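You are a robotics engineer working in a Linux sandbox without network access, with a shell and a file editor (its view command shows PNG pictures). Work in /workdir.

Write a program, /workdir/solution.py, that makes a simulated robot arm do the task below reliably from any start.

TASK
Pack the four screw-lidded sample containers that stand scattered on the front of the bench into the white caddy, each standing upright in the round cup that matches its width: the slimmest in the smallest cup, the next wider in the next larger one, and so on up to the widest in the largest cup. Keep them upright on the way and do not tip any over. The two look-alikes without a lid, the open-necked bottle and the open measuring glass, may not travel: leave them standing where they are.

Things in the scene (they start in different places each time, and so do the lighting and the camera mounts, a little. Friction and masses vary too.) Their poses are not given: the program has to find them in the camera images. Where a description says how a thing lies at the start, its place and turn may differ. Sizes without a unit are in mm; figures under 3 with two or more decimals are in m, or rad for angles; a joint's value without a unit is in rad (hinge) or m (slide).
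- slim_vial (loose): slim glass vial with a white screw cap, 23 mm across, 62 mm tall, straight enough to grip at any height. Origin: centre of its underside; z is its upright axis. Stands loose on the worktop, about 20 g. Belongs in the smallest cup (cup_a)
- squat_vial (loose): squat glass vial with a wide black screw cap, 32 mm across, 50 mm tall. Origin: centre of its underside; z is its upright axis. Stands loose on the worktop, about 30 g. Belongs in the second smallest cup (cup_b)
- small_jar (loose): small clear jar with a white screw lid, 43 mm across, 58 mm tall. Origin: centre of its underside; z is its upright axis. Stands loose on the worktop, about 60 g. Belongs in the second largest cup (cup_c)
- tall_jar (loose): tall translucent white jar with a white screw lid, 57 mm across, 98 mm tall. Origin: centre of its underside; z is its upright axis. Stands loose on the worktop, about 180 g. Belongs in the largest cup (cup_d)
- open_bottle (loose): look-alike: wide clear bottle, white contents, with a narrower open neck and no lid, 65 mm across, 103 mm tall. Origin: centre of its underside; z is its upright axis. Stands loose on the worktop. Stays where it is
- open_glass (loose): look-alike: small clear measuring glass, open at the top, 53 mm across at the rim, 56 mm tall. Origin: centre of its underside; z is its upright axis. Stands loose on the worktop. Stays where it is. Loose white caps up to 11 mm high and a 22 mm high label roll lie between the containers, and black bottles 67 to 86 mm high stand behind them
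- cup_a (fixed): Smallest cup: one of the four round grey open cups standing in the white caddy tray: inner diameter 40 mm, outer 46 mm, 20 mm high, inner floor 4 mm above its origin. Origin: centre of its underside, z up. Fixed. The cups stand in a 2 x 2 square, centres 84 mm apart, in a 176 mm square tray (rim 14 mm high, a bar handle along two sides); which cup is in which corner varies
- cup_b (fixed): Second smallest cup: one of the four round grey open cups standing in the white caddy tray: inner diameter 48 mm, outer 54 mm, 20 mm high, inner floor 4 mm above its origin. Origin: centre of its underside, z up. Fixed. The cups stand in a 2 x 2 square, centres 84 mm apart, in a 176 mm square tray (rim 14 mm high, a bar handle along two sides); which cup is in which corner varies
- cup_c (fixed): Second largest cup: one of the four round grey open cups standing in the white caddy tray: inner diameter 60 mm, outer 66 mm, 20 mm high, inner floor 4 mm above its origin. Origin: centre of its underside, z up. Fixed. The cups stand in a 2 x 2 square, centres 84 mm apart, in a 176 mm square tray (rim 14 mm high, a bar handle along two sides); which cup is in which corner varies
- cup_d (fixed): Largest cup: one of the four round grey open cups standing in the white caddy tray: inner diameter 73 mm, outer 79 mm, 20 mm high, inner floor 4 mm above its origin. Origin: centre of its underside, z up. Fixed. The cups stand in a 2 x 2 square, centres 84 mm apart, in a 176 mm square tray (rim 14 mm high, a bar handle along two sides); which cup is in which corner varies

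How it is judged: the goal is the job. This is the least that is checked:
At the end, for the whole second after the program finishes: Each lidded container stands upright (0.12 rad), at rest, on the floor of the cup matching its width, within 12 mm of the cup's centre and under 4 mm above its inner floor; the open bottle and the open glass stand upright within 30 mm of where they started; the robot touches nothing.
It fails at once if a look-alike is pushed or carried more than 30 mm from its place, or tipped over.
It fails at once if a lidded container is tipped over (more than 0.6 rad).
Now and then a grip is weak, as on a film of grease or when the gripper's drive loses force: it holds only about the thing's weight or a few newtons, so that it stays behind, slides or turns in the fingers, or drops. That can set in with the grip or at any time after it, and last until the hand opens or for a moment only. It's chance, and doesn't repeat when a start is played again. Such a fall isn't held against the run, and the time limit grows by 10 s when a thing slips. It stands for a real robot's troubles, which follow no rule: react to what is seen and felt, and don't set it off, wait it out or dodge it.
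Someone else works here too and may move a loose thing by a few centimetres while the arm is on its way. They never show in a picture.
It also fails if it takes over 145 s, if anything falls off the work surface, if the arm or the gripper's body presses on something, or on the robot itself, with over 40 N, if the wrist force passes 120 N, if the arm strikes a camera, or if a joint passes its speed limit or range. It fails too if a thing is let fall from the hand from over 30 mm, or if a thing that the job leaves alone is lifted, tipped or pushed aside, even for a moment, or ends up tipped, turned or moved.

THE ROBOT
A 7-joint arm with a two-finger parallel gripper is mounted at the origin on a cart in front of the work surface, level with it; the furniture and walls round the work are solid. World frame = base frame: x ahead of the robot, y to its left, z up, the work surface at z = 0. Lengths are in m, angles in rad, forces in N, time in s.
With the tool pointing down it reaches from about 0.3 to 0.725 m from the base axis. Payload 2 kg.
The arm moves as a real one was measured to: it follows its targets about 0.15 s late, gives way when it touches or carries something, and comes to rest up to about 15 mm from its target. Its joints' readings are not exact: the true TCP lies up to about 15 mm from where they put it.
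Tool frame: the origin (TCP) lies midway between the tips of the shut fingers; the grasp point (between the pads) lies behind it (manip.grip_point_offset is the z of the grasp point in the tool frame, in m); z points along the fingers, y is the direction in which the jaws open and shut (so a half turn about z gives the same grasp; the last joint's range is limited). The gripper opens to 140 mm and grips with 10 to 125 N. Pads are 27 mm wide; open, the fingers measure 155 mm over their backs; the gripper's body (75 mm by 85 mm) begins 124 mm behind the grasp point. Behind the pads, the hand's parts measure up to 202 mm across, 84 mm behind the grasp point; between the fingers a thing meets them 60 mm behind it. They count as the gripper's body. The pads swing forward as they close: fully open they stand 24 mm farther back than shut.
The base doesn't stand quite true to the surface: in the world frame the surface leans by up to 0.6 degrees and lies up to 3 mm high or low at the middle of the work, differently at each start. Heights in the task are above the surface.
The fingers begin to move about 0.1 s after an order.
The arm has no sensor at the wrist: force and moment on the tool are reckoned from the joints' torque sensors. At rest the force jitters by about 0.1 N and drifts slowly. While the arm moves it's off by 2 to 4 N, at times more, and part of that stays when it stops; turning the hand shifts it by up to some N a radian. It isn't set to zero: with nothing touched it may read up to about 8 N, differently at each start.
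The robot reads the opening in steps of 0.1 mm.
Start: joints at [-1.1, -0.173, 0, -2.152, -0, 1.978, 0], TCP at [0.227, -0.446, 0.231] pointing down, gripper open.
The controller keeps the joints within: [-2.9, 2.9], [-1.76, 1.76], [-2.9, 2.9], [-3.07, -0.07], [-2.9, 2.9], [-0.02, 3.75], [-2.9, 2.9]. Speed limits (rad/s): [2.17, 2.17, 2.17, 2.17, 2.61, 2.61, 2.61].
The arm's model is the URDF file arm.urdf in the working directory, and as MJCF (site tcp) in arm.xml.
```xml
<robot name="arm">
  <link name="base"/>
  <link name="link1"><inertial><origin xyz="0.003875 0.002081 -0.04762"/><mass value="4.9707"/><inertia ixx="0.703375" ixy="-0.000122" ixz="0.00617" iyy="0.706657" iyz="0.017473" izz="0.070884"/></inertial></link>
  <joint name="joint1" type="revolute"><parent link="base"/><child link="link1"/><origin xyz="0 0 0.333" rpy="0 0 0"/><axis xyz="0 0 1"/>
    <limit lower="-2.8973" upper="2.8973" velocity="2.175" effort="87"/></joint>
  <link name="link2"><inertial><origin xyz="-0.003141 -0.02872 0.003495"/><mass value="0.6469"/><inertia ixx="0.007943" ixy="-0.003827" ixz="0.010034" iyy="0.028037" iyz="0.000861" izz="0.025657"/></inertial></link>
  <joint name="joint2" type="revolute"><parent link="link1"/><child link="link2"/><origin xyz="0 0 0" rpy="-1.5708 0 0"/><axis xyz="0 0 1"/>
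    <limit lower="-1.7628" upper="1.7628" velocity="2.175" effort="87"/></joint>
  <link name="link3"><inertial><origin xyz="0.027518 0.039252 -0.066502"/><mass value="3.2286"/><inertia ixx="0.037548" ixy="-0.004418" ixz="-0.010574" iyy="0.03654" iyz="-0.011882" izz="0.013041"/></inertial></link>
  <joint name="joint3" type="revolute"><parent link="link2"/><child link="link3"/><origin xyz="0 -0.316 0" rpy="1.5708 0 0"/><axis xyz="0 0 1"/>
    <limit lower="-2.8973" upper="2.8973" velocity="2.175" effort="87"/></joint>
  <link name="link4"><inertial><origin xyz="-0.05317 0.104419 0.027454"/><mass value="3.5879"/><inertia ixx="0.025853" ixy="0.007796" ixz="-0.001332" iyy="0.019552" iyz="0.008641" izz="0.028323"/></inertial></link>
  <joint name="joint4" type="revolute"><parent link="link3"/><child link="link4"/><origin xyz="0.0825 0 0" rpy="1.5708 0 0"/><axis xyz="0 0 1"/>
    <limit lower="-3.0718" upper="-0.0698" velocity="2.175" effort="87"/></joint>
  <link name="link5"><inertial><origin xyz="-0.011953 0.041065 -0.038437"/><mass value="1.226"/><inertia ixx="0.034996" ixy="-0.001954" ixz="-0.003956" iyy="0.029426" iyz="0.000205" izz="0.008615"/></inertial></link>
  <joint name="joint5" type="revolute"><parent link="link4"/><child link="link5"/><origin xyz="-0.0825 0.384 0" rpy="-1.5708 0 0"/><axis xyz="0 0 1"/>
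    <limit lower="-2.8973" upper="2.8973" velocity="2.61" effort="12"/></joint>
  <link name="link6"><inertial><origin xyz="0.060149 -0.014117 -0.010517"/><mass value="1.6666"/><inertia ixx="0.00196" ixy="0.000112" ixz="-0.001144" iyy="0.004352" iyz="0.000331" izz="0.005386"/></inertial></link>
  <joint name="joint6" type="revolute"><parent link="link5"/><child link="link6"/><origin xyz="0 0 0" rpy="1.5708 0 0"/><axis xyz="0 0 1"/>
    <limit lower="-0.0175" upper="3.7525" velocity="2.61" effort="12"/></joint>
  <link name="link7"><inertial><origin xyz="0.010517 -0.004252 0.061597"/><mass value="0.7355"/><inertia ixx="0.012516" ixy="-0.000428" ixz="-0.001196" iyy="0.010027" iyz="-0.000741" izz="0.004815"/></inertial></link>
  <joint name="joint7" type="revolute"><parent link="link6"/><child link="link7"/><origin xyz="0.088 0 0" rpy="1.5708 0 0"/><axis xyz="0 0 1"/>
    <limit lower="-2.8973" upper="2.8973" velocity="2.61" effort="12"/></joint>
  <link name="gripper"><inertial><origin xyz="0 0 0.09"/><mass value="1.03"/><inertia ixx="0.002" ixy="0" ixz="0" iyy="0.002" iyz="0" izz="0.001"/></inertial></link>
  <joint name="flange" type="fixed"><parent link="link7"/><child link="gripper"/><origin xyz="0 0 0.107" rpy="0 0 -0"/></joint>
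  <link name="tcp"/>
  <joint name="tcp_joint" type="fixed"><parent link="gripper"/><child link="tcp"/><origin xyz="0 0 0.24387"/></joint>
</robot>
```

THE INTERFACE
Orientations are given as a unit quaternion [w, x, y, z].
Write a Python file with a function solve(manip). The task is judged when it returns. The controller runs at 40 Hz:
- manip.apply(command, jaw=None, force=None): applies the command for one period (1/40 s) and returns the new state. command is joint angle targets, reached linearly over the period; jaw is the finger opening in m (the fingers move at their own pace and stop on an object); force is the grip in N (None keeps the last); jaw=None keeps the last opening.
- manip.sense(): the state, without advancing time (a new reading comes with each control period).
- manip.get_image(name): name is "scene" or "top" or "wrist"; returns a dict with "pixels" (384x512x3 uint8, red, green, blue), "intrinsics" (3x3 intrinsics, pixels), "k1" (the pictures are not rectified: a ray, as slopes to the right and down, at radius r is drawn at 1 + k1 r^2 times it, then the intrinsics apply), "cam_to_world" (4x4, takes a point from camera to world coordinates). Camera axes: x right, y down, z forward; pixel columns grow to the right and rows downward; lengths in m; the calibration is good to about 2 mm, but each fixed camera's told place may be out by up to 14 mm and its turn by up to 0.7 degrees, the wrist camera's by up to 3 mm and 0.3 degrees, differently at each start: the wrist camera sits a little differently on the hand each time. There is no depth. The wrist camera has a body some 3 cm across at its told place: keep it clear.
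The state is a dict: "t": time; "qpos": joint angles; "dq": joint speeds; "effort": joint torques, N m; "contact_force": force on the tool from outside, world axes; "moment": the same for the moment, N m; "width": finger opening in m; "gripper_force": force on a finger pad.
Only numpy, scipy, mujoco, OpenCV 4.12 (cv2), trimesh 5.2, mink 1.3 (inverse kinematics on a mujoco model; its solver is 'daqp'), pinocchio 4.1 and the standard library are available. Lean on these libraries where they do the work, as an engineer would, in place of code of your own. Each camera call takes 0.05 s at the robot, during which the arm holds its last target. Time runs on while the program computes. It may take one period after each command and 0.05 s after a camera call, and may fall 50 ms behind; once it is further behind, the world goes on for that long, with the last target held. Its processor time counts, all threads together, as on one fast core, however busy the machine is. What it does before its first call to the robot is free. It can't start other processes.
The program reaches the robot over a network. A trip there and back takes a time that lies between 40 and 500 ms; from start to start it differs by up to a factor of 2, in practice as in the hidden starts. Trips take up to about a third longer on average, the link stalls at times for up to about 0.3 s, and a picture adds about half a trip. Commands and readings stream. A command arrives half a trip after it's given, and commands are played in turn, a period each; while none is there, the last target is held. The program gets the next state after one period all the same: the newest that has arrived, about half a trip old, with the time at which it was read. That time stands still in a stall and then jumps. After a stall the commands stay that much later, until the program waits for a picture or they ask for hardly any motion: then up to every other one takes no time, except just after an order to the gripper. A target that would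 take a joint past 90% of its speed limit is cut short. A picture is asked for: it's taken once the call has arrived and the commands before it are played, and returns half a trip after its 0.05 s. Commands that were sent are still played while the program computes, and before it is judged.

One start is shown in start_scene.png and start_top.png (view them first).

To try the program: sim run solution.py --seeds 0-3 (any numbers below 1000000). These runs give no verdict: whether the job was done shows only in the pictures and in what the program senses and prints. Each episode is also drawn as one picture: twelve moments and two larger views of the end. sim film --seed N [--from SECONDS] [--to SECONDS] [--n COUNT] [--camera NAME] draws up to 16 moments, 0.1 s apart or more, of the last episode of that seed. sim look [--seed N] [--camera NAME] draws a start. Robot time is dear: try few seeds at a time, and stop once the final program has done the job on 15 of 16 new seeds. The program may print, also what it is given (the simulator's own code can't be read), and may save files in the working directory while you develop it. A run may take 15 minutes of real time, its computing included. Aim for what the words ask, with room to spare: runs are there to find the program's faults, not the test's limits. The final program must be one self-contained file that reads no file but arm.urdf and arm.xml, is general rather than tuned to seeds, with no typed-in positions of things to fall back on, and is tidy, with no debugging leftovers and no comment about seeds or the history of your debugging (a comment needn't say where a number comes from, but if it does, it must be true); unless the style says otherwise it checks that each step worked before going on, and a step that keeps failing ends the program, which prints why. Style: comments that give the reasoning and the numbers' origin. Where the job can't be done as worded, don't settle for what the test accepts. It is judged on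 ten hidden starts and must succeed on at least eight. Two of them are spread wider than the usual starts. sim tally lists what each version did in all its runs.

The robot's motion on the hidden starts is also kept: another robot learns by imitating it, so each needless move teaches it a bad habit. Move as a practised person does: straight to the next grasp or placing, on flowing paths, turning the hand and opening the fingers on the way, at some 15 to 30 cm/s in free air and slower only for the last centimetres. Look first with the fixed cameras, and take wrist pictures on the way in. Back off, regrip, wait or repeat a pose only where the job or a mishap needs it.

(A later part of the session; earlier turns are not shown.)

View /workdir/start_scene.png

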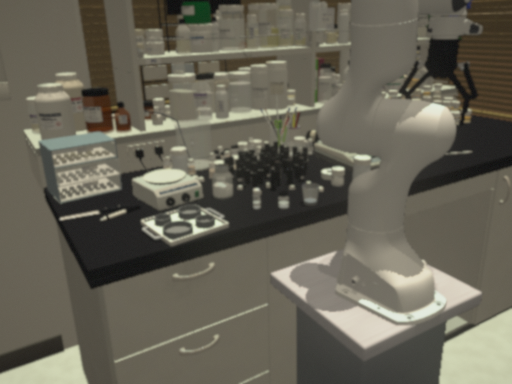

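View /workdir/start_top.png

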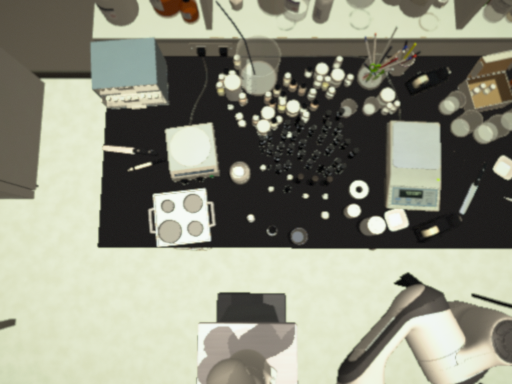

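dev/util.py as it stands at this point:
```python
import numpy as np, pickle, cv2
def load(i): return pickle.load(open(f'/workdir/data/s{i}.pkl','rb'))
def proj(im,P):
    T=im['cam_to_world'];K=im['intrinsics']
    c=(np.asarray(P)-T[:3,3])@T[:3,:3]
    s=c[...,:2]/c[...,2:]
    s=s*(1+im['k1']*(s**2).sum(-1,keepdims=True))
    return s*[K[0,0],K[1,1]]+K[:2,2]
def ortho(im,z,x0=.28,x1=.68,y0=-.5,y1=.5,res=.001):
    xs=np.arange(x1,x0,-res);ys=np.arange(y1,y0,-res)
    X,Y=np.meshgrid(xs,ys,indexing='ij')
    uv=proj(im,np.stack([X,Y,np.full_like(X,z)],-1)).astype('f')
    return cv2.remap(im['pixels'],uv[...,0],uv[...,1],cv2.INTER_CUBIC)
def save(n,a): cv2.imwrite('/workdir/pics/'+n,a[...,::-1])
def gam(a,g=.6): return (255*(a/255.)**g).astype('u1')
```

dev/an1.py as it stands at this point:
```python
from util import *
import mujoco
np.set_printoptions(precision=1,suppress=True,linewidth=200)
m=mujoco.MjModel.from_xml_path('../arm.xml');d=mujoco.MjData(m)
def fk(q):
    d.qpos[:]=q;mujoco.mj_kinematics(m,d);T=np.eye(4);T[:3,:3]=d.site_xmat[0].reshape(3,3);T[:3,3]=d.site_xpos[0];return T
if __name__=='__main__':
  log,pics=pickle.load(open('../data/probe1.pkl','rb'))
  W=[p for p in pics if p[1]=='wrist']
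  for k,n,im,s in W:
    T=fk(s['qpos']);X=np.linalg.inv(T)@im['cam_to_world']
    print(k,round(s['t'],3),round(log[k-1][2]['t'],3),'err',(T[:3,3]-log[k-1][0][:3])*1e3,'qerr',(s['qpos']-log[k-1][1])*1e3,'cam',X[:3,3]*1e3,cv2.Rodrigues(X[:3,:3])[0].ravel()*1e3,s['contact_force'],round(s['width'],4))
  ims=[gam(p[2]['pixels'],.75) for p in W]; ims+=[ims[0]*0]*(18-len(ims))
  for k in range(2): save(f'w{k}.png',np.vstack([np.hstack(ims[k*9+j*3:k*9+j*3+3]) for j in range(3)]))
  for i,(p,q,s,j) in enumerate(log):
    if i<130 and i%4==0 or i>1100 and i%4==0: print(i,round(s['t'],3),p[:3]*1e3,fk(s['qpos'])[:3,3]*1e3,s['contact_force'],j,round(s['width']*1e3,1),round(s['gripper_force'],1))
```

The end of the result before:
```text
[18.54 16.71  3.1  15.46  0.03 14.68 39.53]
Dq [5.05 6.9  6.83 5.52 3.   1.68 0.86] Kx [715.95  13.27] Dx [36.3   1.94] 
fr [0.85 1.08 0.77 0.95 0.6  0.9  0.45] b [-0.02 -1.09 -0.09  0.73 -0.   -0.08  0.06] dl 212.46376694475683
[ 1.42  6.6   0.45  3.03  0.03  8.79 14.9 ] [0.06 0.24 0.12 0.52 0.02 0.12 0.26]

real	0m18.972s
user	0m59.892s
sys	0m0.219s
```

```bash
cd /workdir/dev; python -c "
from util import *
log,pics=pickle.load(open('../data/probe1.pkl','rb'))
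W=[p[2]['pixels'] for p in pics if p[1]=='wrist']
def c(i,x,y,h=55):
    a=cv2.getRectSubPix(W[i],(2*h,2*h),(x,y)); return cv2.resize(gam(a,.7),(440,440),interpolation=cv2.INTER_CUBIC)
r=[c(0,380,108),c(3,103,198),c(2,240,198),c(13,100,68),c(0,480,70),c(2,372,200),c(3,240,205),c(13,308,80),c(0,470,170),c(4,65,260),c(9,240,210),c(14,260,248,65),c(0,260,228),c(2,55,280,75),c(5,243,190),c(8,400,235,70)]
save('z.png',np.vstack([np.hstack(r[i*4:i*4+4]) for i in range(4)]))
ims=[cv2.resize(gam(load(i)['wrist']['pixels'],.6),None,fx=.8,fy=.8,interpolation=cv2.INTER_AREA) for i in range(12)]
save('z2.png',np.vstack([np.hstack(ims[i*4:i*4+4]) for i in range(3)]))
"
```

View /workdir/pics/z.png

View /workdir/pics/z2.png

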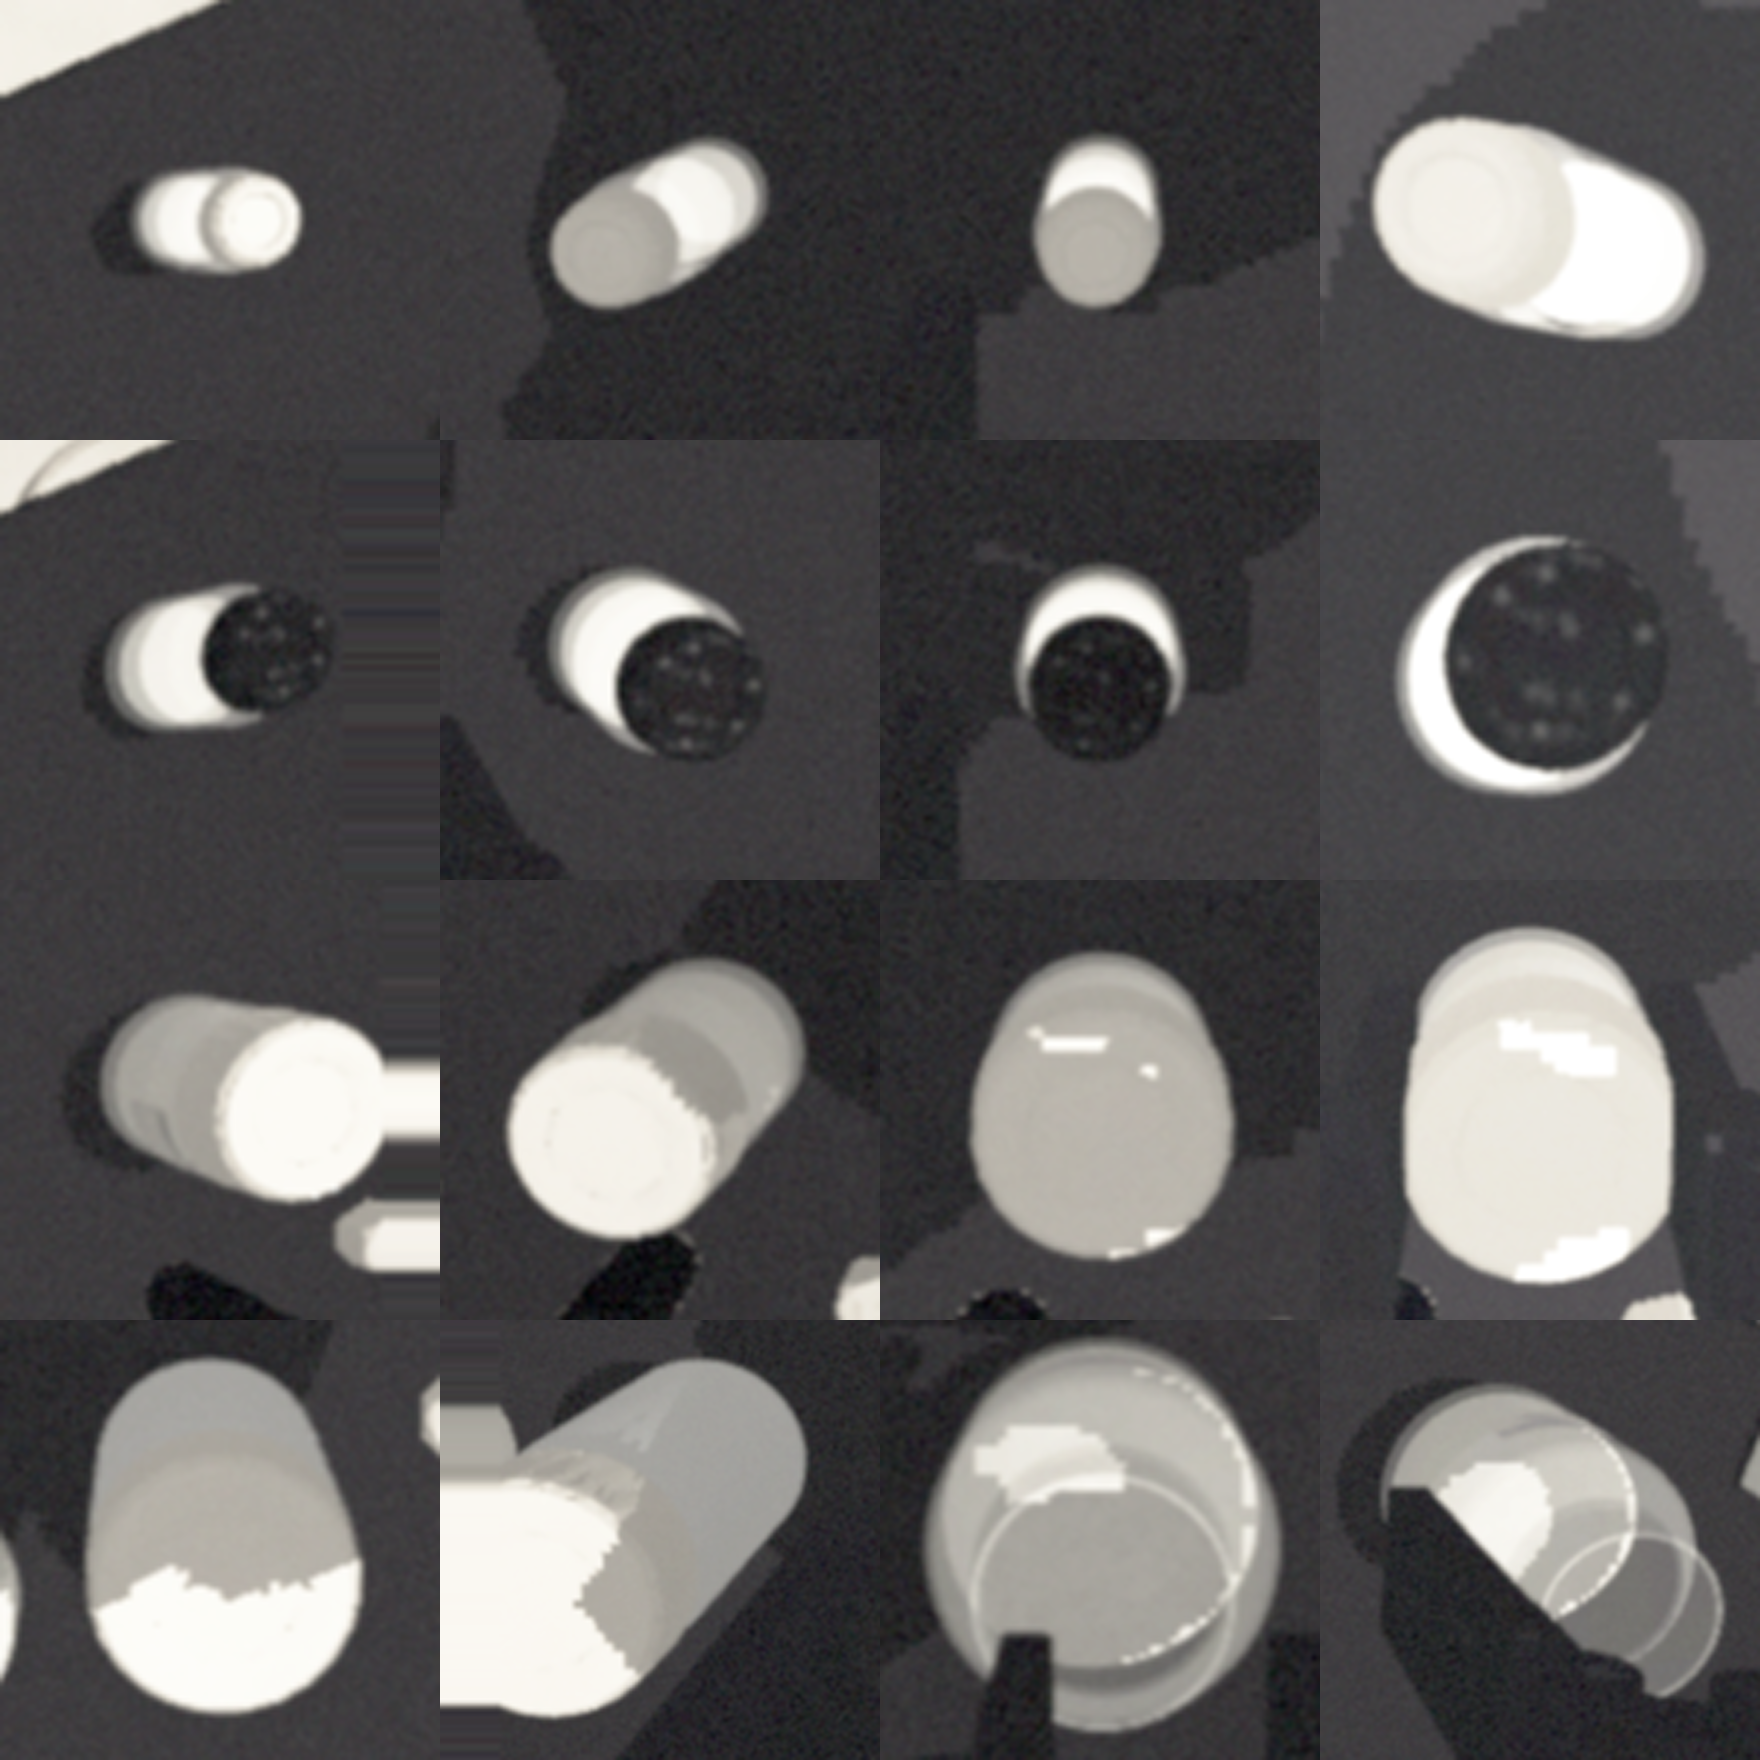

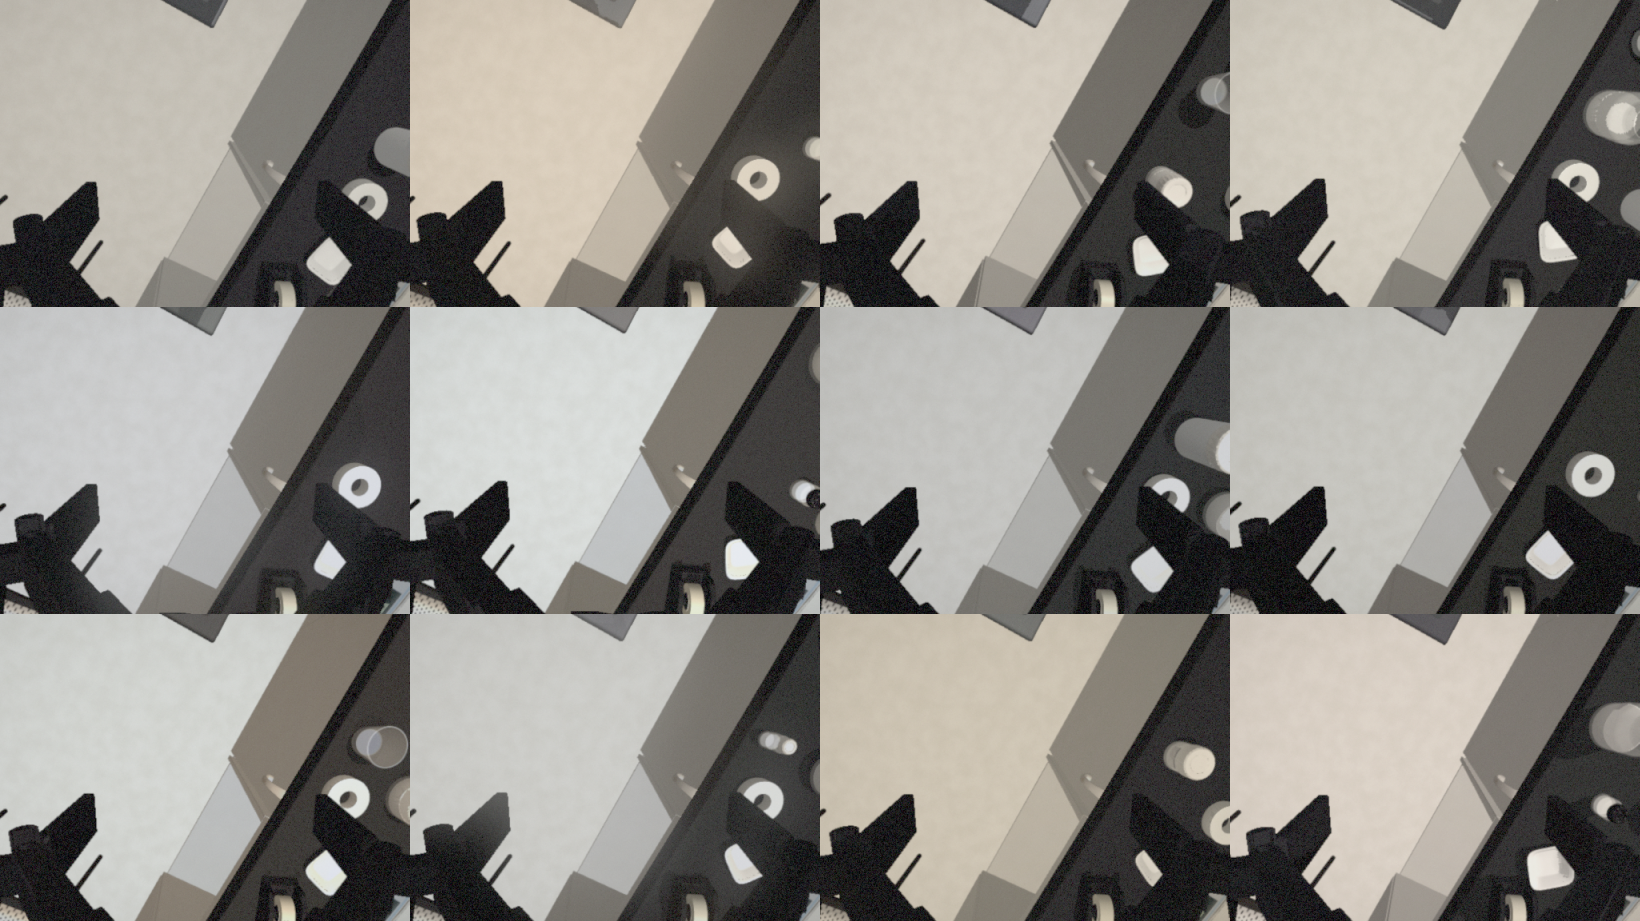

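```bash
cd /workdir; cat > dev/probe2.py <<'EOF'
import numpy as np, pickle, time, mujoco, mink
from scipy.spatial.transform import Rotation as Rot
m=mujoco.MjModel.from_xml_path('arm.xml')
cfg=mink.Configuration(m); d=cfg.data
task=mink.FrameTask('tcp','site',1.0,1.0,lm_damping=1e-3); post=mink.PostureTask(m,cost=[0,0,.02,0,0.02,0,0]); post.set_target(np.zeros(7))
def R(yaw,tilt): return Rot.from_euler('ZY',[yaw,tilt]).as_matrix()@np.diag([1,-1,-1.])
def ik(p):
    task.set_target(mink.SE3.from_rotation_and_translation(mink.SO3.from_matrix(R(p[3],p[4])),p[:3]))
    for _ in range(2):
        cfg.integrate_inplace(mink.solve_ik(cfg,[task,post],1.0,'daqp',damping=1e-6,limits=[]),1.0)
    return cfg.q.copy()
KQ=np.diag([40,30,50,25,35,25,10.]);KX=np.diag([720]*3+[14]*3);DQ=np.diag([5,6.9,6.8,5.5,3,1.7,.86]);DX=np.diag([37]*3+[2]*3)
FR=np.array([.85,1.08,.77,.95,.8,.9,.45])*.95;B=np.array([0,-1.1,0,.73,0,-.08,0])
def solve(manip):
    log=[];pics=[]
    s=manip.sense(); cfg.update(s['qpos'])
    cur=np.r_[cfg.get_transform_frame_to_world('tcp','site').translation(),-1.1,0]
    st=dict(q=cfg.q.copy(),v=np.zeros(7),dirn=np.zeros(7))
    J=np.zeros((6,7));Ma=np.zeros(7)
    def step(p,jaw=None,force=None):
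        q=ik(p);v=(q-st['q'])*40;a=(v-st['v'])*40
        st['dirn']=np.clip(st['dirn']+np.clip((q-st['q'])/.0007,-.5,.5),-1,1);st['q']=q;st['v']=v
        mujoco.mj_forward(m,d);mujoco.mj_jacBody(m,d,J[:3],J[3:],m.body('gripper').id);mujoco.mj_mulM(m,d,Ma,a)
        c=q+np.linalg.solve(KQ+J.T@KX@J,(DQ+J.T@DX@J)@v+Ma+FR*st['dirn']+B)
        s=manip.apply(c,jaw,force); log.append((p.copy(),c,s,jaw,q)); return s
    def go(p,v=.2,jaw=None,wait=0):
        nonlocal cur
        p=np.array(p,float); T=max(np.linalg.norm((p-cur)[:3])/v*1.3,abs(p[3]-cur[3])/.8,abs(p[4]-cur[4])/.4,.7); n=int(T*40)
        for i in range(1,n+1):
            u=i/n; step(cur+(p-cur)*(10*u**3-15*u**4+6*u**5),jaw)
        cur=p
        for i in range(wait): step(cur)
    def pic(n='wrist'):
        im=manip.get_image(n); pics.append((len(log),n,im,manip.sense()))
    pic('top');pic('scene')
    go([.48,-.25,.2,0,0],jaw=.14,wait=12);pic()
    go([.48,-.25,.14,0,0],wait=12);pic()
    go([.58,0.03,.2,0.6,0],wait=12);pic()
    go([.58,0.03,.14,0.6,0],wait=12);pic()
    go([.5,.22,.12,0,0],jaw=.04,wait=12);pic()
    go([.5,.22,.06,0,0],wait=12);pic()
    go([.5,.22,.15,0,0],wait=12,jaw=.14);pic()
    if SIDE:
      go([.5,.12,.2,1.2,.0],wait=2)
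      go([.5,.0,.14,1.57,.9],wait=12);pic()
      go([.5,-.12,.14,1.57,.9],wait=12);pic()
      go([.5,-.24,.14,1.57,.9],wait=12);pic()
    pickle.dump((log,pics),open('data/probe2_%d.pkl'%(pics[0][2]['pixels'].sum()%1000),'wb'))
SIDE=False
EOF
sim run dev/probe2.py --seeds 2-4; ls data
cat > dev/an5.py <<'EOF'
from an1 import *
import glob
for f in sorted(glob.glob('../data/probe2_*')):
  log,pics=pickle.load(open(f,'rb'));print(f,[round(p[3]['t'],2) for p in pics[:2]])
  P=np.array([l[0][:3] for l in log]);X=np.array([fk(l[2]['qpos'])[:3,3] for l in log]);k0=0
  for k,n,im,s in pics[2:]:
    ct=[np.linalg.norm(np.stack([np.interp(np.arange(0,len(P),.1),np.arange(len(P)),P[:,j]) for j in range(3)],1)-X[i],axis=1).min() for i in range(k0,k,2)];k0=k
    print(k,'err',(fk(s['qpos'])[:3,3]-log[k-1][0][:3])*1e3,'q',(s['qpos']-log[k-1][4])*1e3,'cross',round(max(ct)*1e3,1),s['contact_force'])
EOF
cd dev; python an5.py
```

```text
seed 2: ran (13.57 s)
  peaks (forces smoothed over 0.04 s; joint_speed as a share of its limit): {'wrist_N': 2.34, 'joint_speed': 0.52}; upsets: ['slim_vial was moved 19 mm at 7.2 s']
seed 3: ran (13.85 s)
  peaks (forces smoothed over 0.04 s; joint_speed as a share of its limit): {'wrist_N': 2.14, 'joint_speed': 0.53}; upsets: ['slim_vial was moved 25 mm at 3.6 s']
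seed 4: ran (14.56 s)
  peaks (forces smoothed over 0.04 s; joint_speed as a share of its limit): {'wrist_N': 2.3, 'joint_speed': 0.53}
seed 2 drawn, picture: /workdir/pics/film_18_2.png
seed 3 drawn, picture: /workdir/pics/film_18_3.png
seed 4 drawn, picture: /workdir/pics/film_18_4.png
3 run
probe1.pkl
probe2_179.pkl
probe2_276.pkl
probe2_929.pkl
s0.pkl
s1.pkl
s10.pkl
s11.pkl
s12.pkl
s13.pkl
s2.pkl
s3.pkl
s4.pkl
s5.pkl
s6.pkl
s7.pkl
s8.pkl
s9.pkl
../data/probe2_179.pkl [0.21, 0.54]
95 err [-1.  -0.1 -0.4] q [-1.1 -0.6 -0.  -1.4  0.  -0.9 -2.9] cross 1.2 [-0.7 -0.9  0.2]
135 err [-0.  -0.6 -0.9] q [-1.1  2.4  0.   0.8  0.   1.  -2.9] cross 1.6 [ 0.2 -2.8 -0.1]
225 err [-0.4 -0.1 -0.5] q [-0.2 -0.7 -0.  -2.3  0.   1.4 -1.9] cross 1.5 [ 2.3 -1.9 -0.2]
265 err [-0.2 -0.1 -1.1] q [-0.2  2.2  0.   0.2  0.   0.2 -1.8] cross 1.5 [ 1.5  1.  -1.2]
330 err [-0.4 -0.2 -0.3] q [-0.1  0.2  0.  -0.4  0.  -0.7 -1.5] cross 1.5 [-2.4 -1.  -0.1]
370 err [ 0.3  0.1 -1. ] q [-0.1  3.3 -0.   1.8 -0.   0.6 -1.5] cross 1.2 [-0.4  0.1  0.2]
410 err [-0.6 -0.1  0.3] q [ 0.3 -1.6 -0.  -0.9  0.  -1.  -1.5] cross 2.3 [-1.2 -1.6 -0.3]
../data/probe2_276.pkl [0.16, 0.35]
95 err [-1.  -0.1 -0.4] q [-1.1 -0.6  0.  -1.4  0.  -0.9 -2.9] cross 1.2 [ 0.   0.4 -5. ]
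135 err [-0.4 -0.4 -1.1] q [-1.1  2.3  0.   0.4  0.   0.3 -2.9] cross 1.6 [-0.5  0.5 -0.4]
225 err [-0.4 -0.1 -0.5] q [-0.1 -0.8 -0.  -2.3  0.   1.3 -1.8] cross 1.5 [ 0.5 -0.7 -3.5]
265 err [-0.2 -0.1 -1.1] q [-0.2  2.2 -0.   0.3  0.   0.2 -1.8] cross 1.5 [-1.6  0.4 -3.9]
330 err [-0.4 -0.3 -0.3] q [-0.1 -0.  -0.  -0.5 -0.  -0.6 -1.5] cross 1.6 [-0.7 -1.  -2.6]
370 err [ 0.4  0.1 -1.1] q [-0.1  3.5 -0.   1.7  0.   1.  -1.6] cross 1.3 [ 1.6  0.  -3.2]
410 err [-0.5 -0.   0. ] q [ 0.3 -1.1 -0.  -1.2  0.  -0.3 -1.5] cross 2.3 [ 0.8 -0.4 -2.9]
../data/probe2_929.pkl [0.17, 0.41]
95 err [-1.  -0.1 -0.4] q [-1.1 -0.7  0.  -1.4  0.  -0.9 -2.9] cross 1.3 [-0.7  0.3  0.4]
135 err [-0.4 -0.5 -1.1] q [-1.1  2.3 -0.   0.4 -0.   0.3 -2.9] cross 1.6 [-0.2  1.7  0.4]
225 err [-0.5 -0.1 -0.6] q [-0.2 -0.8 -0.  -2.4  0.   1.3 -1.8] cross 1.5 [-0.1  1.2  1.3]
265 err [-0.8 -0.1 -0.7] q [-0.2  0.9 -0.  -0.  -0.  -1.7 -1.8] cross 1.5 [0.3 0.3 0.9]
330 err [-0.4 -0.3 -0.3] q [-0.1 -0.1 -0.1 -0.5 -0.  -0.6 -1.5] cross 1.5 [ 1.2 -0.   1.3]
370 err [ 0.4  0.1 -1.1] q [-0.1  3.5 -0.   1.7  0.   1.  -1.5] cross 1.3 [-0.3  0.1  1.1]
410 err [-0.5 -0.   0.3] q [ 0.4 -1.2 -0.  -0.7 -0.  -1.  -1.5] cross 2.1 [ 0.5  0.3 -0.9]
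```

```bash
cd /workdir; python - <<'EOF'
s=open('dev/probe2.py').read()
a=s.index("    go([.48,-.25,.2,0,0]");b=s.index("    pickle.dump")
s=s[:a]+"""    go([.48,-.15,.2,0.5,0],jaw=.14,wait=8);pic()
    go([.5,-.16,.14,1.57,1.05],wait=8);pic()
    go([.5,-.03,.14,1.57,1.1],wait=8);pic()
    go([.5,.08,.14,1.57,1.1],wait=8);pic()
    go([.5,.2,.14,1.57,1.1],wait=8);pic()
    go([.5,.2,.15,.3,0],wait=8);pic()
"""+s[b:].replace('probe2_','probe3_')
open('dev/probe3.py','w').write(s)
import sys;sys.path.insert(0,'dev')
import numpy as np, probe3
class M:
    Q=[]
    def sense(s): return {'qpos':np.array([-1.1,-.173,0,-2.152,0,1.978,0])}
    def apply(s,c,j,f): s.Q.append(c);return {}
    def get_image(s,n): return {'pixels':np.zeros(1,int)}
probe3.solve(M());Q=np.array(M.Q);print(Q.min(0),Q.max(0),abs(np.diff(Q,axis=0)).max(0)*40)
EOF
rm data/probe3_0.pkl
```

```text
[-1.09952094 -0.30218952 -0.32395637 -2.32236128 -1.04854894  1.24675714
 -0.91883745] [ 1.03903178  0.8733612   0.0187831  -1.190983    0.01722935  2.19360815
  0.10918381] [0.73118754 1.74444796 0.36783766 1.71328996 0.78819969 0.87871477
 0.61395912]
```

```bash
cd /workdir; sim run dev/probe3.py --seeds 1; cd dev; mv ../data/probe3_* ../data/probe3.pkl; python -c "
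from an1 import *
log,pics=pickle.load(open('../data/probe3.pkl','rb'))
for k,n,im,s in pics[2:]: print(k,'err',(fk(s['qpos'])[:3,3]-log[k-1][0][:3])*1e3,'q',(s['qpos']-log[k-1][4])*1e3)
W=[cv2.resize(gam(p[2]['pixels'],.7),None,fx=1.7,fy=1.7,interpolation=cv2.INTER_CUBIC) for p in pics if p[1]=='wrist']
save('z.png',np.vstack([np.hstack(W[1:3]),np.hstack(W[3:5])]))
"
```

View /workdir/pics/z.png

```text
seed 1: ran (14.31 s)
  peaks (forces smoothed over 0.04 s; joint_speed as a share of its limit): {'wrist_N': 2.59, 'joint_speed': 0.53}
seed 1 drawn, picture: /workdir/pics/film_19_1.png
1 run
109 err [-1.3 -0.1 -0.4] q [-0.9 -1.1 -0.  -1.8  0.  -1.5 -2.6]
222 err [-0.2  1.5 -1.6] q [-3.2 -1.1  2.  -1.3  3.6  5.2 -7.4]
263 err [ 1.   1.7 -2.3] q [ 0.4  5.9 -1.9  6.   5.2  3.6 -6.3]
299 err [ 1.   2.1 -2.3] q [-1.   7.6 -0.3  9.2  5.4  1.1 -3.8]
338 err [ 0.7  3.  -3. ] q [-4.3  9.5  3.9 14.6  4.7 -1.5 -2.8]
456 err [-0.1 -0.3 -0.6] q [-2.4  1.1  1.7 -0.   0.4 -0.1 -4.8]
```

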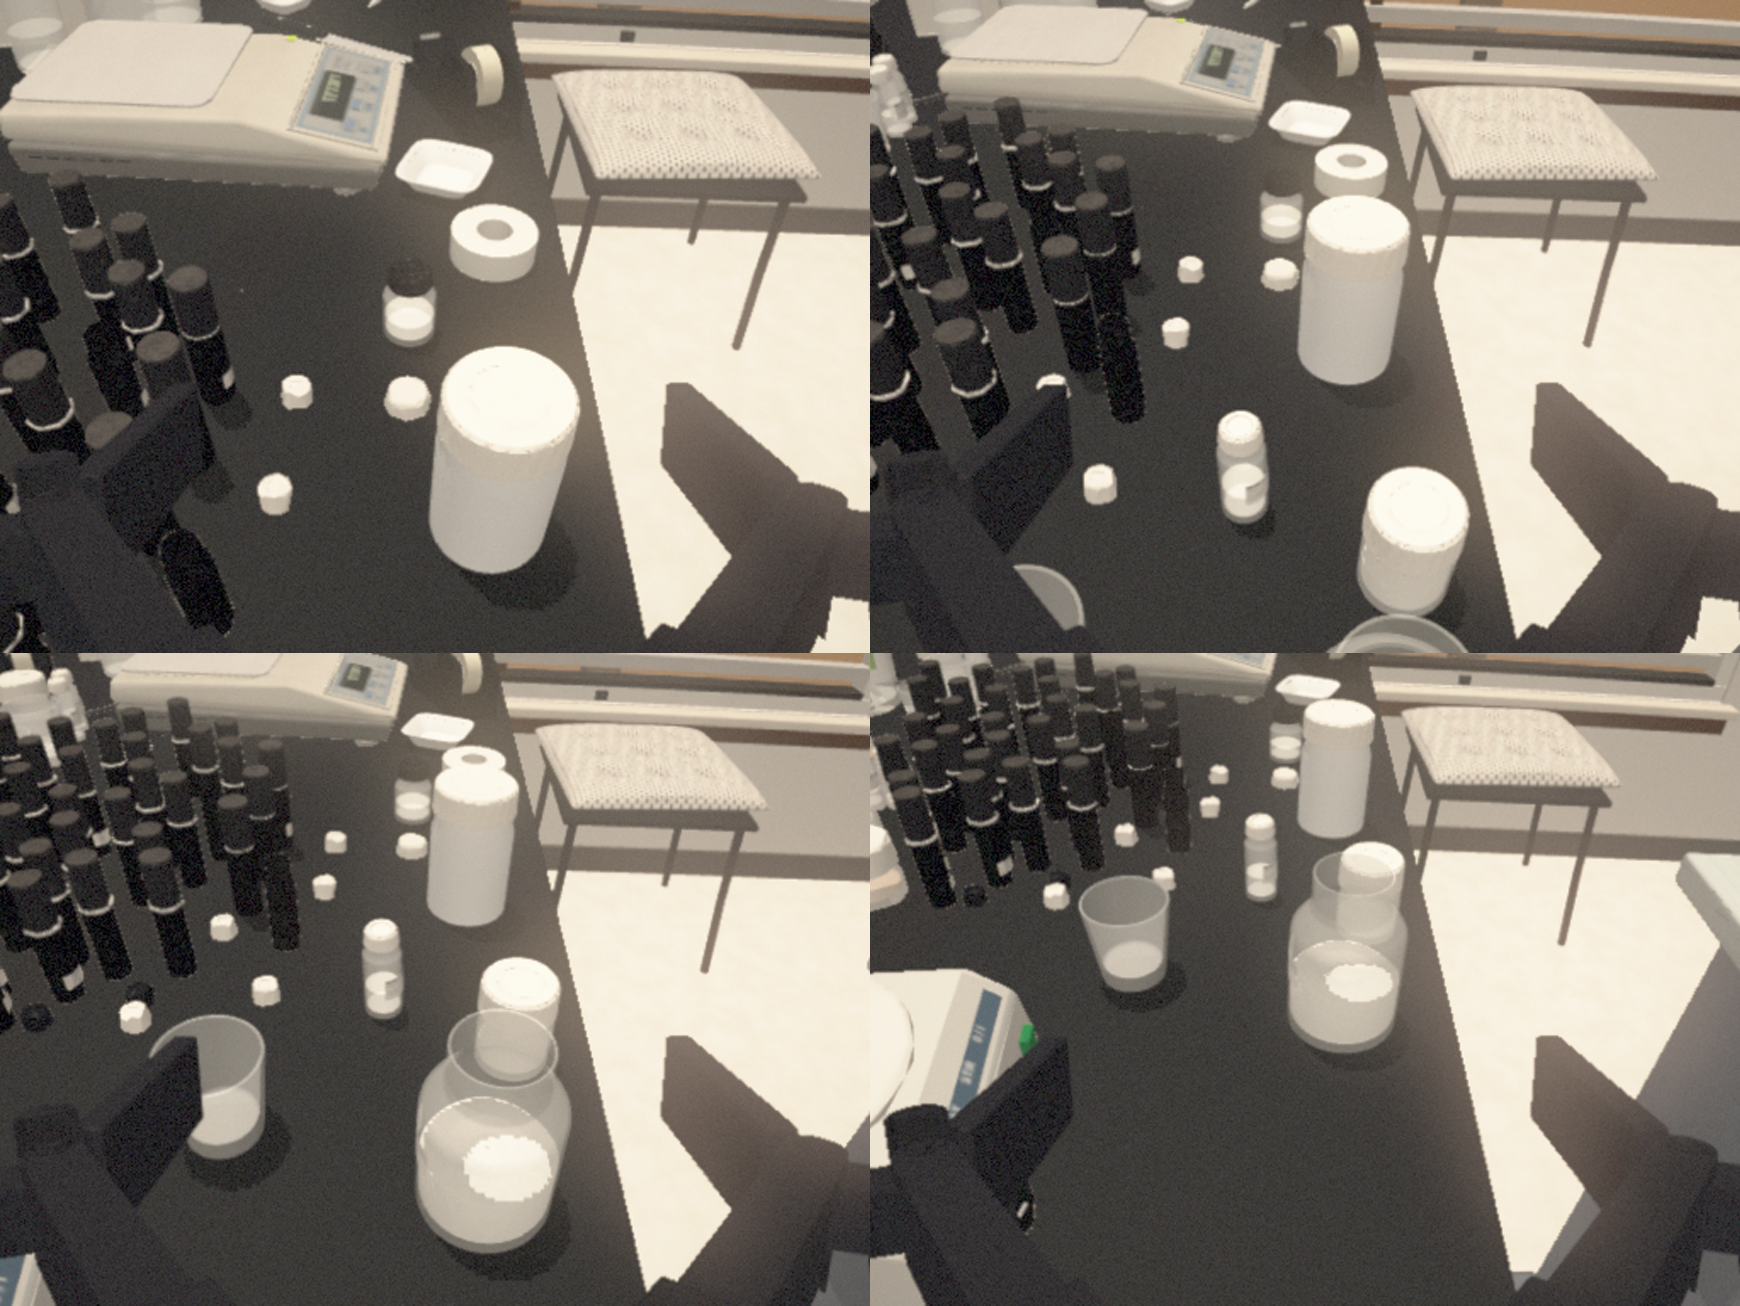

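```bash
cd /workdir/dev; cat > vis.py <<'EOF'
import cv2, numpy as np
from dataclasses import dataclass
from scipy.spatial.transform import Rotation
from scipy.optimize import linear_sum_assignment
MM=1e-3
cv2.setNumThreads(1)
def pose(position, yaw=0.0):
    T=np.eye(4); c,s=np.cos(yaw),np.sin(yaw); T[:2,:2]=[[c,-s],[s,c]]; T[:3,3]=position; return T
def carry(T,p): return p@T[:3,:3].T+T[:3,3]
def turned(*rings):
    a=np.linspace(0,2*np.pi,48,endpoint=False)
    return np.concatenate([np.c_[r*np.cos(a),r*np.sin(a),np.full(48,z)] for z,r in rings])*MM
KINDS={
 'slim':[(turned((0,10.5),(2,11.5),(42,11.5)),.75),(turned((50,9.5),(61,9.5)),1.)],
 'squat':[(turned((0,15),(2,16),(30,16)),.75),(turned((37,13.5),(50,13.5)),0.)],
 'small':[(turned((0,19),(2,20.5),(42,20.5)),.65),(turned((46,21.5),(57,21.5)),1.)],
 'tall':[(turned((0,26),(3,28),(80,28)),.55),(turned((85,28.5),(97,28.5)),1.)],
 'bottle':[(turned((0,30),(3,32.5),(65,32.5),(103,19)),.65),(turned((35,24)),.9)],
 'glass':[(turned((0,18),(56,26.5)),.22),(turned((4,17)),.5)],
}
class View:
    def __init__(s,shot):
        s.K=shot['intrinsics'];s.k1=shot['k1'];s.pose=shot['cam_to_world'];s.eye=s.pose[:3,3]
        s.gray=cv2.cvtColor(shot['pixels'].astype(np.float32),cv2.COLOR_RGB2GRAY)
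        s.dist=np.array([s.k1,0,0,0.])
        small=cv2.resize(s.gray,None,fx=1/8,fy=1/8,interpolation=cv2.INTER_AREA)
        n=int(0.1*s.K[0,0]/s.eye[2]/8)|1
        bench=np.minimum(cv2.morphologyEx(small,cv2.MORPH_OPEN,np.ones((n,n))),80)
        s.bench=cv2.resize(bench,s.gray.shape[::-1])
        s.tone=np.clip((s.gray-s.bench)/(np.percentile(s.gray[::4,::4],99)-s.bench),0,1)
        s.free=np.ones(s.gray.shape,np.float32)
    def project(s,P):
        c=(P-s.eye)@s.pose[:3,:3]; r=c[...,:2]/c[...,2:]
        return r*(1+s.k1*(r*r).sum(-1,keepdims=True))*s.K[[0,1],[0,1]]+s.K[:2,2]
    def lift(s,uv,z):
        r=cv2.undistortPoints(np.asarray(uv,float).reshape(-1,1,2),s.K,s.dist)[:,0]
        ray=np.c_[r,np.ones(len(r))]@s.pose[:3,:3].T
        return s.eye+ray*((z-s.eye[2])/ray[:,2])[:,None]
def sample(img,uv):
    uv=uv.astype(np.float32); return cv2.remap(img,uv[...,0],uv[...,1],cv2.INTER_LINEAR)
def paint(img,uv,value):
    cv2.fillConvexPoly(img,cv2.convexHull(np.round(uv*16).astype(np.int32)),value,shift=4)
def template(view,layers,T,margin,fine=4):
    uvs=[view.project(carry(T,p)) for p,_ in layers]; al=np.concatenate(uvs)
    lo=np.floor(al.min(0)-margin).astype(int); size=np.ceil(al.max(0)+margin).astype(int)-lo+1
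    img=np.zeros(size[::-1]*fine,np.float32); body=img.copy()
    for uv,(_,shade) in zip(uvs,layers):
        uv=(uv-lo+.5)*fine-.5; paint(img,uv,shade); paint(body,uv,1)
    img,body=(cv2.resize(a,tuple(size),interpolation=cv2.INTER_AREA) for a in (img,body))
    mask=cv2.dilate((body>.5).astype(np.float32),cv2.getStructuringElement(cv2.MORPH_ELLIPSE,(2*margin+1,)*2))
    return cv2.GaussianBlur(img,(0,0),.8),mask,lo
def crop(img,lo,size):
    return cv2.warpAffine(img,np.array([[1.,0,-lo[0]],[0,1,-lo[1]]]),(int(size[0]),int(size[1])),flags=cv2.INTER_NEAREST)
def match(view,layers,T,reach):
    scale=view.K[0,0]/np.linalg.norm(view.eye-T[:3,3])
    r=int(np.ceil(reach*scale))
    t,mask,lo=template(view,layers,T,max(2,int(.006*scale)))
    size=np.array(t.shape[::-1])+2*r
    win=crop(view.tone,lo-r,size)
    cost=cv2.matchTemplate(win,t,cv2.TM_SQDIFF,mask=mask)/(t*t*mask).sum()
    low=(cost<=cv2.erode(cost,np.ones((5,5))))&(cost<.7)
    v,u=np.nonzero(low)
    if not len(u): return []
    P=view.lift(view.project(T[:3,3])+np.c_[u,v]-r,T[2,3])
    return sorted(zip(cost[v,u],P),key=lambda c:c[0])
def survey(view,layers):
    found=[]
    for x in np.arange(.3,.8,.12):
        for y in np.arange(-.66,.67,.12):
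            if np.hypot(x,y)<.84: found+=match(view,layers,pose([x,y,0]),.062)
    found.sort(key=lambda c:c[0]);out=[]
    for c,p in found:
        if np.hypot(*p[:2])<.77 and all(np.linalg.norm(p-q)>.02 for _,q in out):
            out+=match(view,layers,pose(p),.006)[:1]
            if len(out)==8:break
    return sorted(out,key=lambda c:c[0])
EOF
cat > t1.py <<'EOF'
from util import *
from vis import *
import time
for i in range(14):
    t=time.time();v=View(load(i)['top']);print('seed',i)
    for k,l in KINDS.items():
        print('  %-7s'%k,'  '.join('%.3f(%3d,%4d)'%(c,p[0]*1e3,p[1]*1e3) for c,p in survey(v,l)[:4]))
    print(time.time()-t)
EOF
python t1.py
```

```text
seed 0
  slim    0.009(439,-180)  0.048(503,-252)  0.122(446,-594)  0.279(249,-543)
  squat   0.173(446, -76)  0.457(242,-571)  0.486(529, 323)  0.554(567,-508)
  small   0.011(533,-113)  0.078(573,  12)  0.230(553, 123)  0.237(486,-338)
  tall    0.019(489,-324)  0.126(570,  23)  0.145(489,-487)  0.219(677, 129)
  bottle  0.091(573,  23)  0.099(489,-328)  0.179(496,-504)  0.285(486,-410)
  glass   0.056(452,  36)  0.519(439,-183)  0.550(506,-255)  0.567(443, -73)
0.43755435943603516
seed 1
  slim    0.022(506, -52)  0.061(488,-234)  0.118(435,-573)  0.282(573, -57)
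  squat   0.163(490,-297)  0.526(521, 475)  0.573(619,  57)  0.594(659, 393)
  small   0.003(430, -14)  0.141(443,  82)  0.213(597,-466)  0.225(442, 283)
  tall    0.014(449,-164)  0.058(449,  72)  0.144(432,-356)  0.148(462,-445)
  bottle  0.041(449,  76)  0.078(449,-167)  0.171(462,-458)  0.214(434,-368)
  glass   0.050(579,  42)  0.548(490,-294)  0.553(506, -52)  0.577(488,-238)
0.42082858085632324
seed 2
  slim    0.038(483,  41)  0.056(507,-250)  0.121(452,-586)  0.258(552, 269)
  squat   0.075(530,  87)  0.428(588, 413)  0.487(520, 447)  0.498(264,-549)
  small   0.017(450,-398)  0.207(476, 283)  0.211(518, -83)  0.219(516, -55)
  tall    0.008(477,-165)  0.127(515, -69)  0.130(497,-479)  0.139(573,-342)
  bottle  0.063(481,-169)  0.075(519, -69)  0.183(500,-489)  0.200(579,-353)
  glass   0.065(444,-257)  0.537(510,-254)  0.553(523,  84)  0.569(484,  40)
0.3625192642211914
seed 3
  slim    0.035(537,  -9)  0.060(499,-264)  0.122(444,-604)  0.258(429,-200)
  squat   0.388(251,-572)  0.407(488, -76)  0.489(499, 309)  0.528(659, 395)
  small   0.012(450,   0)  0.087(443,-307)  0.208(577,-411)  0.227(416, 249)
  tall    0.030(564,-400)  0.133(436,-304)  0.150(443,-394)  0.156(476,-476)
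  bottle  0.101(439,-310)  0.116(567,-407)  0.163(477,-489)  0.217(446,-407)
  glass   0.023(436,-200)  0.504(248,-549)  0.512(540,  -9)  0.533(499,-268)
0.31484413146972656
seed 4
  slim    0.036(602,-347)  0.062(485,-246)  0.151(428,-583)  0.266(569, -71)
  squat   0.114(466,-162)  0.485(508, 352)  0.526(535, 346)  0.529(548,-497)
  small   0.010(459, -45)  0.178(624,  20)  0.204(594,-481)  0.224(413, 183)
  tall    0.022(528,  10)  0.043(621,  27)  0.132(474,-464)  0.159(440,-363)
  bottle  0.040(628,  30)  0.070(531,  10)  0.175(480,-477)  0.214(599,-482)
  glass   0.052(420,  86)  0.525(485,-250)  0.528(606,-353)  0.568(463,-155)
0.3661975860595703
seed 5
  slim    0.032(478,-131)  0.066(493,-250)  0.103(438,-588)  0.298(562,-472)
  squat   0.121(510,-370)  0.378(251,-545)  0.503(574, -43)  0.541(558,-500)
  small   0.020(603,  30)  0.134(453,-194)  0.216(424, 233)  0.216(554, 217)
  tall    0.017(512,  70)  0.062(442,-197)  0.152(484,-473)  0.160(579,-368)
  bottle  0.049(446,-201)  0.073(516,  73)  0.184(490,-485)  0.231(585,-378)
  glass   0.032(537, -39)  0.482(248,-522)  0.529(510,-367)  0.555(480,-133)
0.3394899368286133
seed 6
  slim    0.029(463,-176)  0.077(497,-259)  0.113(448,-603)  0.278(544, 365)
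  squat   0.092(623,   0)  0.479(248,-555)  0.496(673, -56)  0.528(566,-513)
  small   0.037(578,  51)  0.114(542,-396)  0.210(454,-337)  0.219(427, 263)
  tall    0.052(444,-326)  0.119(545,-385)  0.145(494,-495)  0.198(665, 124)
  bottle  0.091(549,-396)  0.117(447,-333)  0.163(498,-508)  0.239(437, 273)
  glass   0.033(470, -45)  0.511(501,-262)  0.533(463,-179)  0.551(616,   0)
0.3191211223602295
seed 7
  slim    0.022(557,-360)  0.081(500,-251)  0.117(452,-595)  0.195(430, 358)
  squat   0.086(601,-396)  0.356(245,-572)  0.482(503, 399)  0.500(680,  43)
  small   0.021(569,   3)  0.141(522, -96)  0.211(420, 219)  0.237(553, 200)
  tall    0.018(462,-177)  0.074(516, -99)  0.151(452,-354)  0.162(472,-476)
  bottle  0.041(522,-103)  0.082(466,-181)  0.194(473,-489)  0.217(455,-367)
  glass   0.031(642,  33)  0.523(242,-552)  0.525(601,-392)  0.562(503,-255)
0.33219027519226074
seed 8
  slim    0.015(461, -10)  0.059(496,-260)  0.128(441,-601)  0.292(432, 390)
  squat   0.167(679,  -5)  0.415(250,-578)  0.446(438,-348)  0.532(639,-151)
  small   0.007(469,-199)  0.159(538,-365)  0.229(441, 380)  0.242(464, 367)
  tall    0.016(522, -59)  0.078(528,-357)  0.167(486,-491)  0.171(441,-391)
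  bottle  0.036(534,-368)  0.063(526, -59)  0.208(486,-504)  0.249(443,-404)
  glass   0.051(432,-327)  0.537(672,  -5)  0.547(500,-263)  0.551(465, -11)
0.413881778717041
seed 9
  slim    0.058(433,-323)  0.075(509,-245)  0.083(456,-588)  0.277(270,-525)
  squat   0.112(533,-114)  0.502(268,-554)  0.520(577,-501)  0.527(487, 340)
  small   0.027(617,  -8)  0.116(536,-320)  0.183(560, 187)  0.219(588, 164)
  tall    0.011(470,-157)  0.106(540,-310)  0.154(496,-461)  0.170(459,-381)
  bottle  0.059(546,-320)  0.066(473,-160)  0.186(496,-471)  0.239(467, 157)
  glass   0.031(463,  53)  0.517(512,-252)  0.547(433,-327)  0.548(530,-110)
0.4126720428466797
seed 10
  slim    0.033(526,-302)  0.068(493,-246)  0.113(442,-585)  0.242(441, 330)
  squat   0.248(437,-146)  0.358(241,-545)  0.435(507, 368)  0.485(541, 361)
  small   0.017(435,-334)  0.135(483,  34)  0.208(423, 193)  0.231(556, 169)
  tall    0.017(504,-106)  0.063(472,  24)  0.134(494,-457)  0.160(541,-365)
  bottle  0.044(476,  24)  0.060(507,-109)  0.156(493,-471)  0.225(548,-379)
  glass   0.019(606,  16)  0.467(241,-528)  0.532(529,-306)  0.547(497,-249)
0.41088056564331055
seed 11
  slim    0.020(475,-153)  0.056(481,-251)  0.112(430,-592)  0.274(567, -76)
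  squat   0.165(478,-392)  0.454(488, 346)  0.476(543, 316)  0.488(653, -53)
  small   0.012(420, -76)  0.167(429,-280)  0.204(593,-485)  0.211(520, 146)
  tall    0.026(695,  37)  0.099(423,-283)  0.129(448,-488)  0.171(591,-488)
  bottle  0.066(423,-290)  0.097(705,  37)  0.173(452,-502)  0.236(598,-489)
  glass   0.055(465, -16)  0.309(517, 252)  0.536(475,-389)  0.552(478,-157)
0.411787748336792
seed 12
  slim    0.011(573, 122)  0.070(496,-241)  0.088(440,-581)  0.275(257,-515)
  squat   0.135(440,  30)  0.433(254,-541)  0.517(516, 411)  0.550(637,-135)
  small   0.020(536, -43)  0.180(522,  56)  0.218(604,-480)  0.226(485,-329)
  tall    0.027(489,-316)  0.039(523,  45)  0.142(492,-452)  0.156(568,-358)
  bottle  0.031(526,  45)  0.096(492,-323)  0.167(493,-462)  0.224(576,-369)
  glass   0.029(424,-213)  0.512(576, 126)  0.557(500,-244)  0.574(251,-518)
0.4144287109375
seed 13
  slim    0.034(563,-304)  0.065(511,-245)  0.088(455,-584)  0.258(429, 259)
  squat   0.155(491,  13)  0.389(242,-545)  0.461(516, 446)  0.475(540, 443)
  small   0.017(493,-174)  0.151(524, 107)  0.227(456, 393)  0.233(439, 263)
  tall    0.016(466, -64)  0.066(513, 100)  0.134(492,-463)  0.170(467,-370)
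  bottle  0.034(517, 104)  0.058(469, -64)  0.155(495,-476)  0.239(470,-380)
  glass   0.035(638,   9)  0.427(238, -81)  0.515(566,-307)  0.532(510,-248)
0.4201643466949463
```

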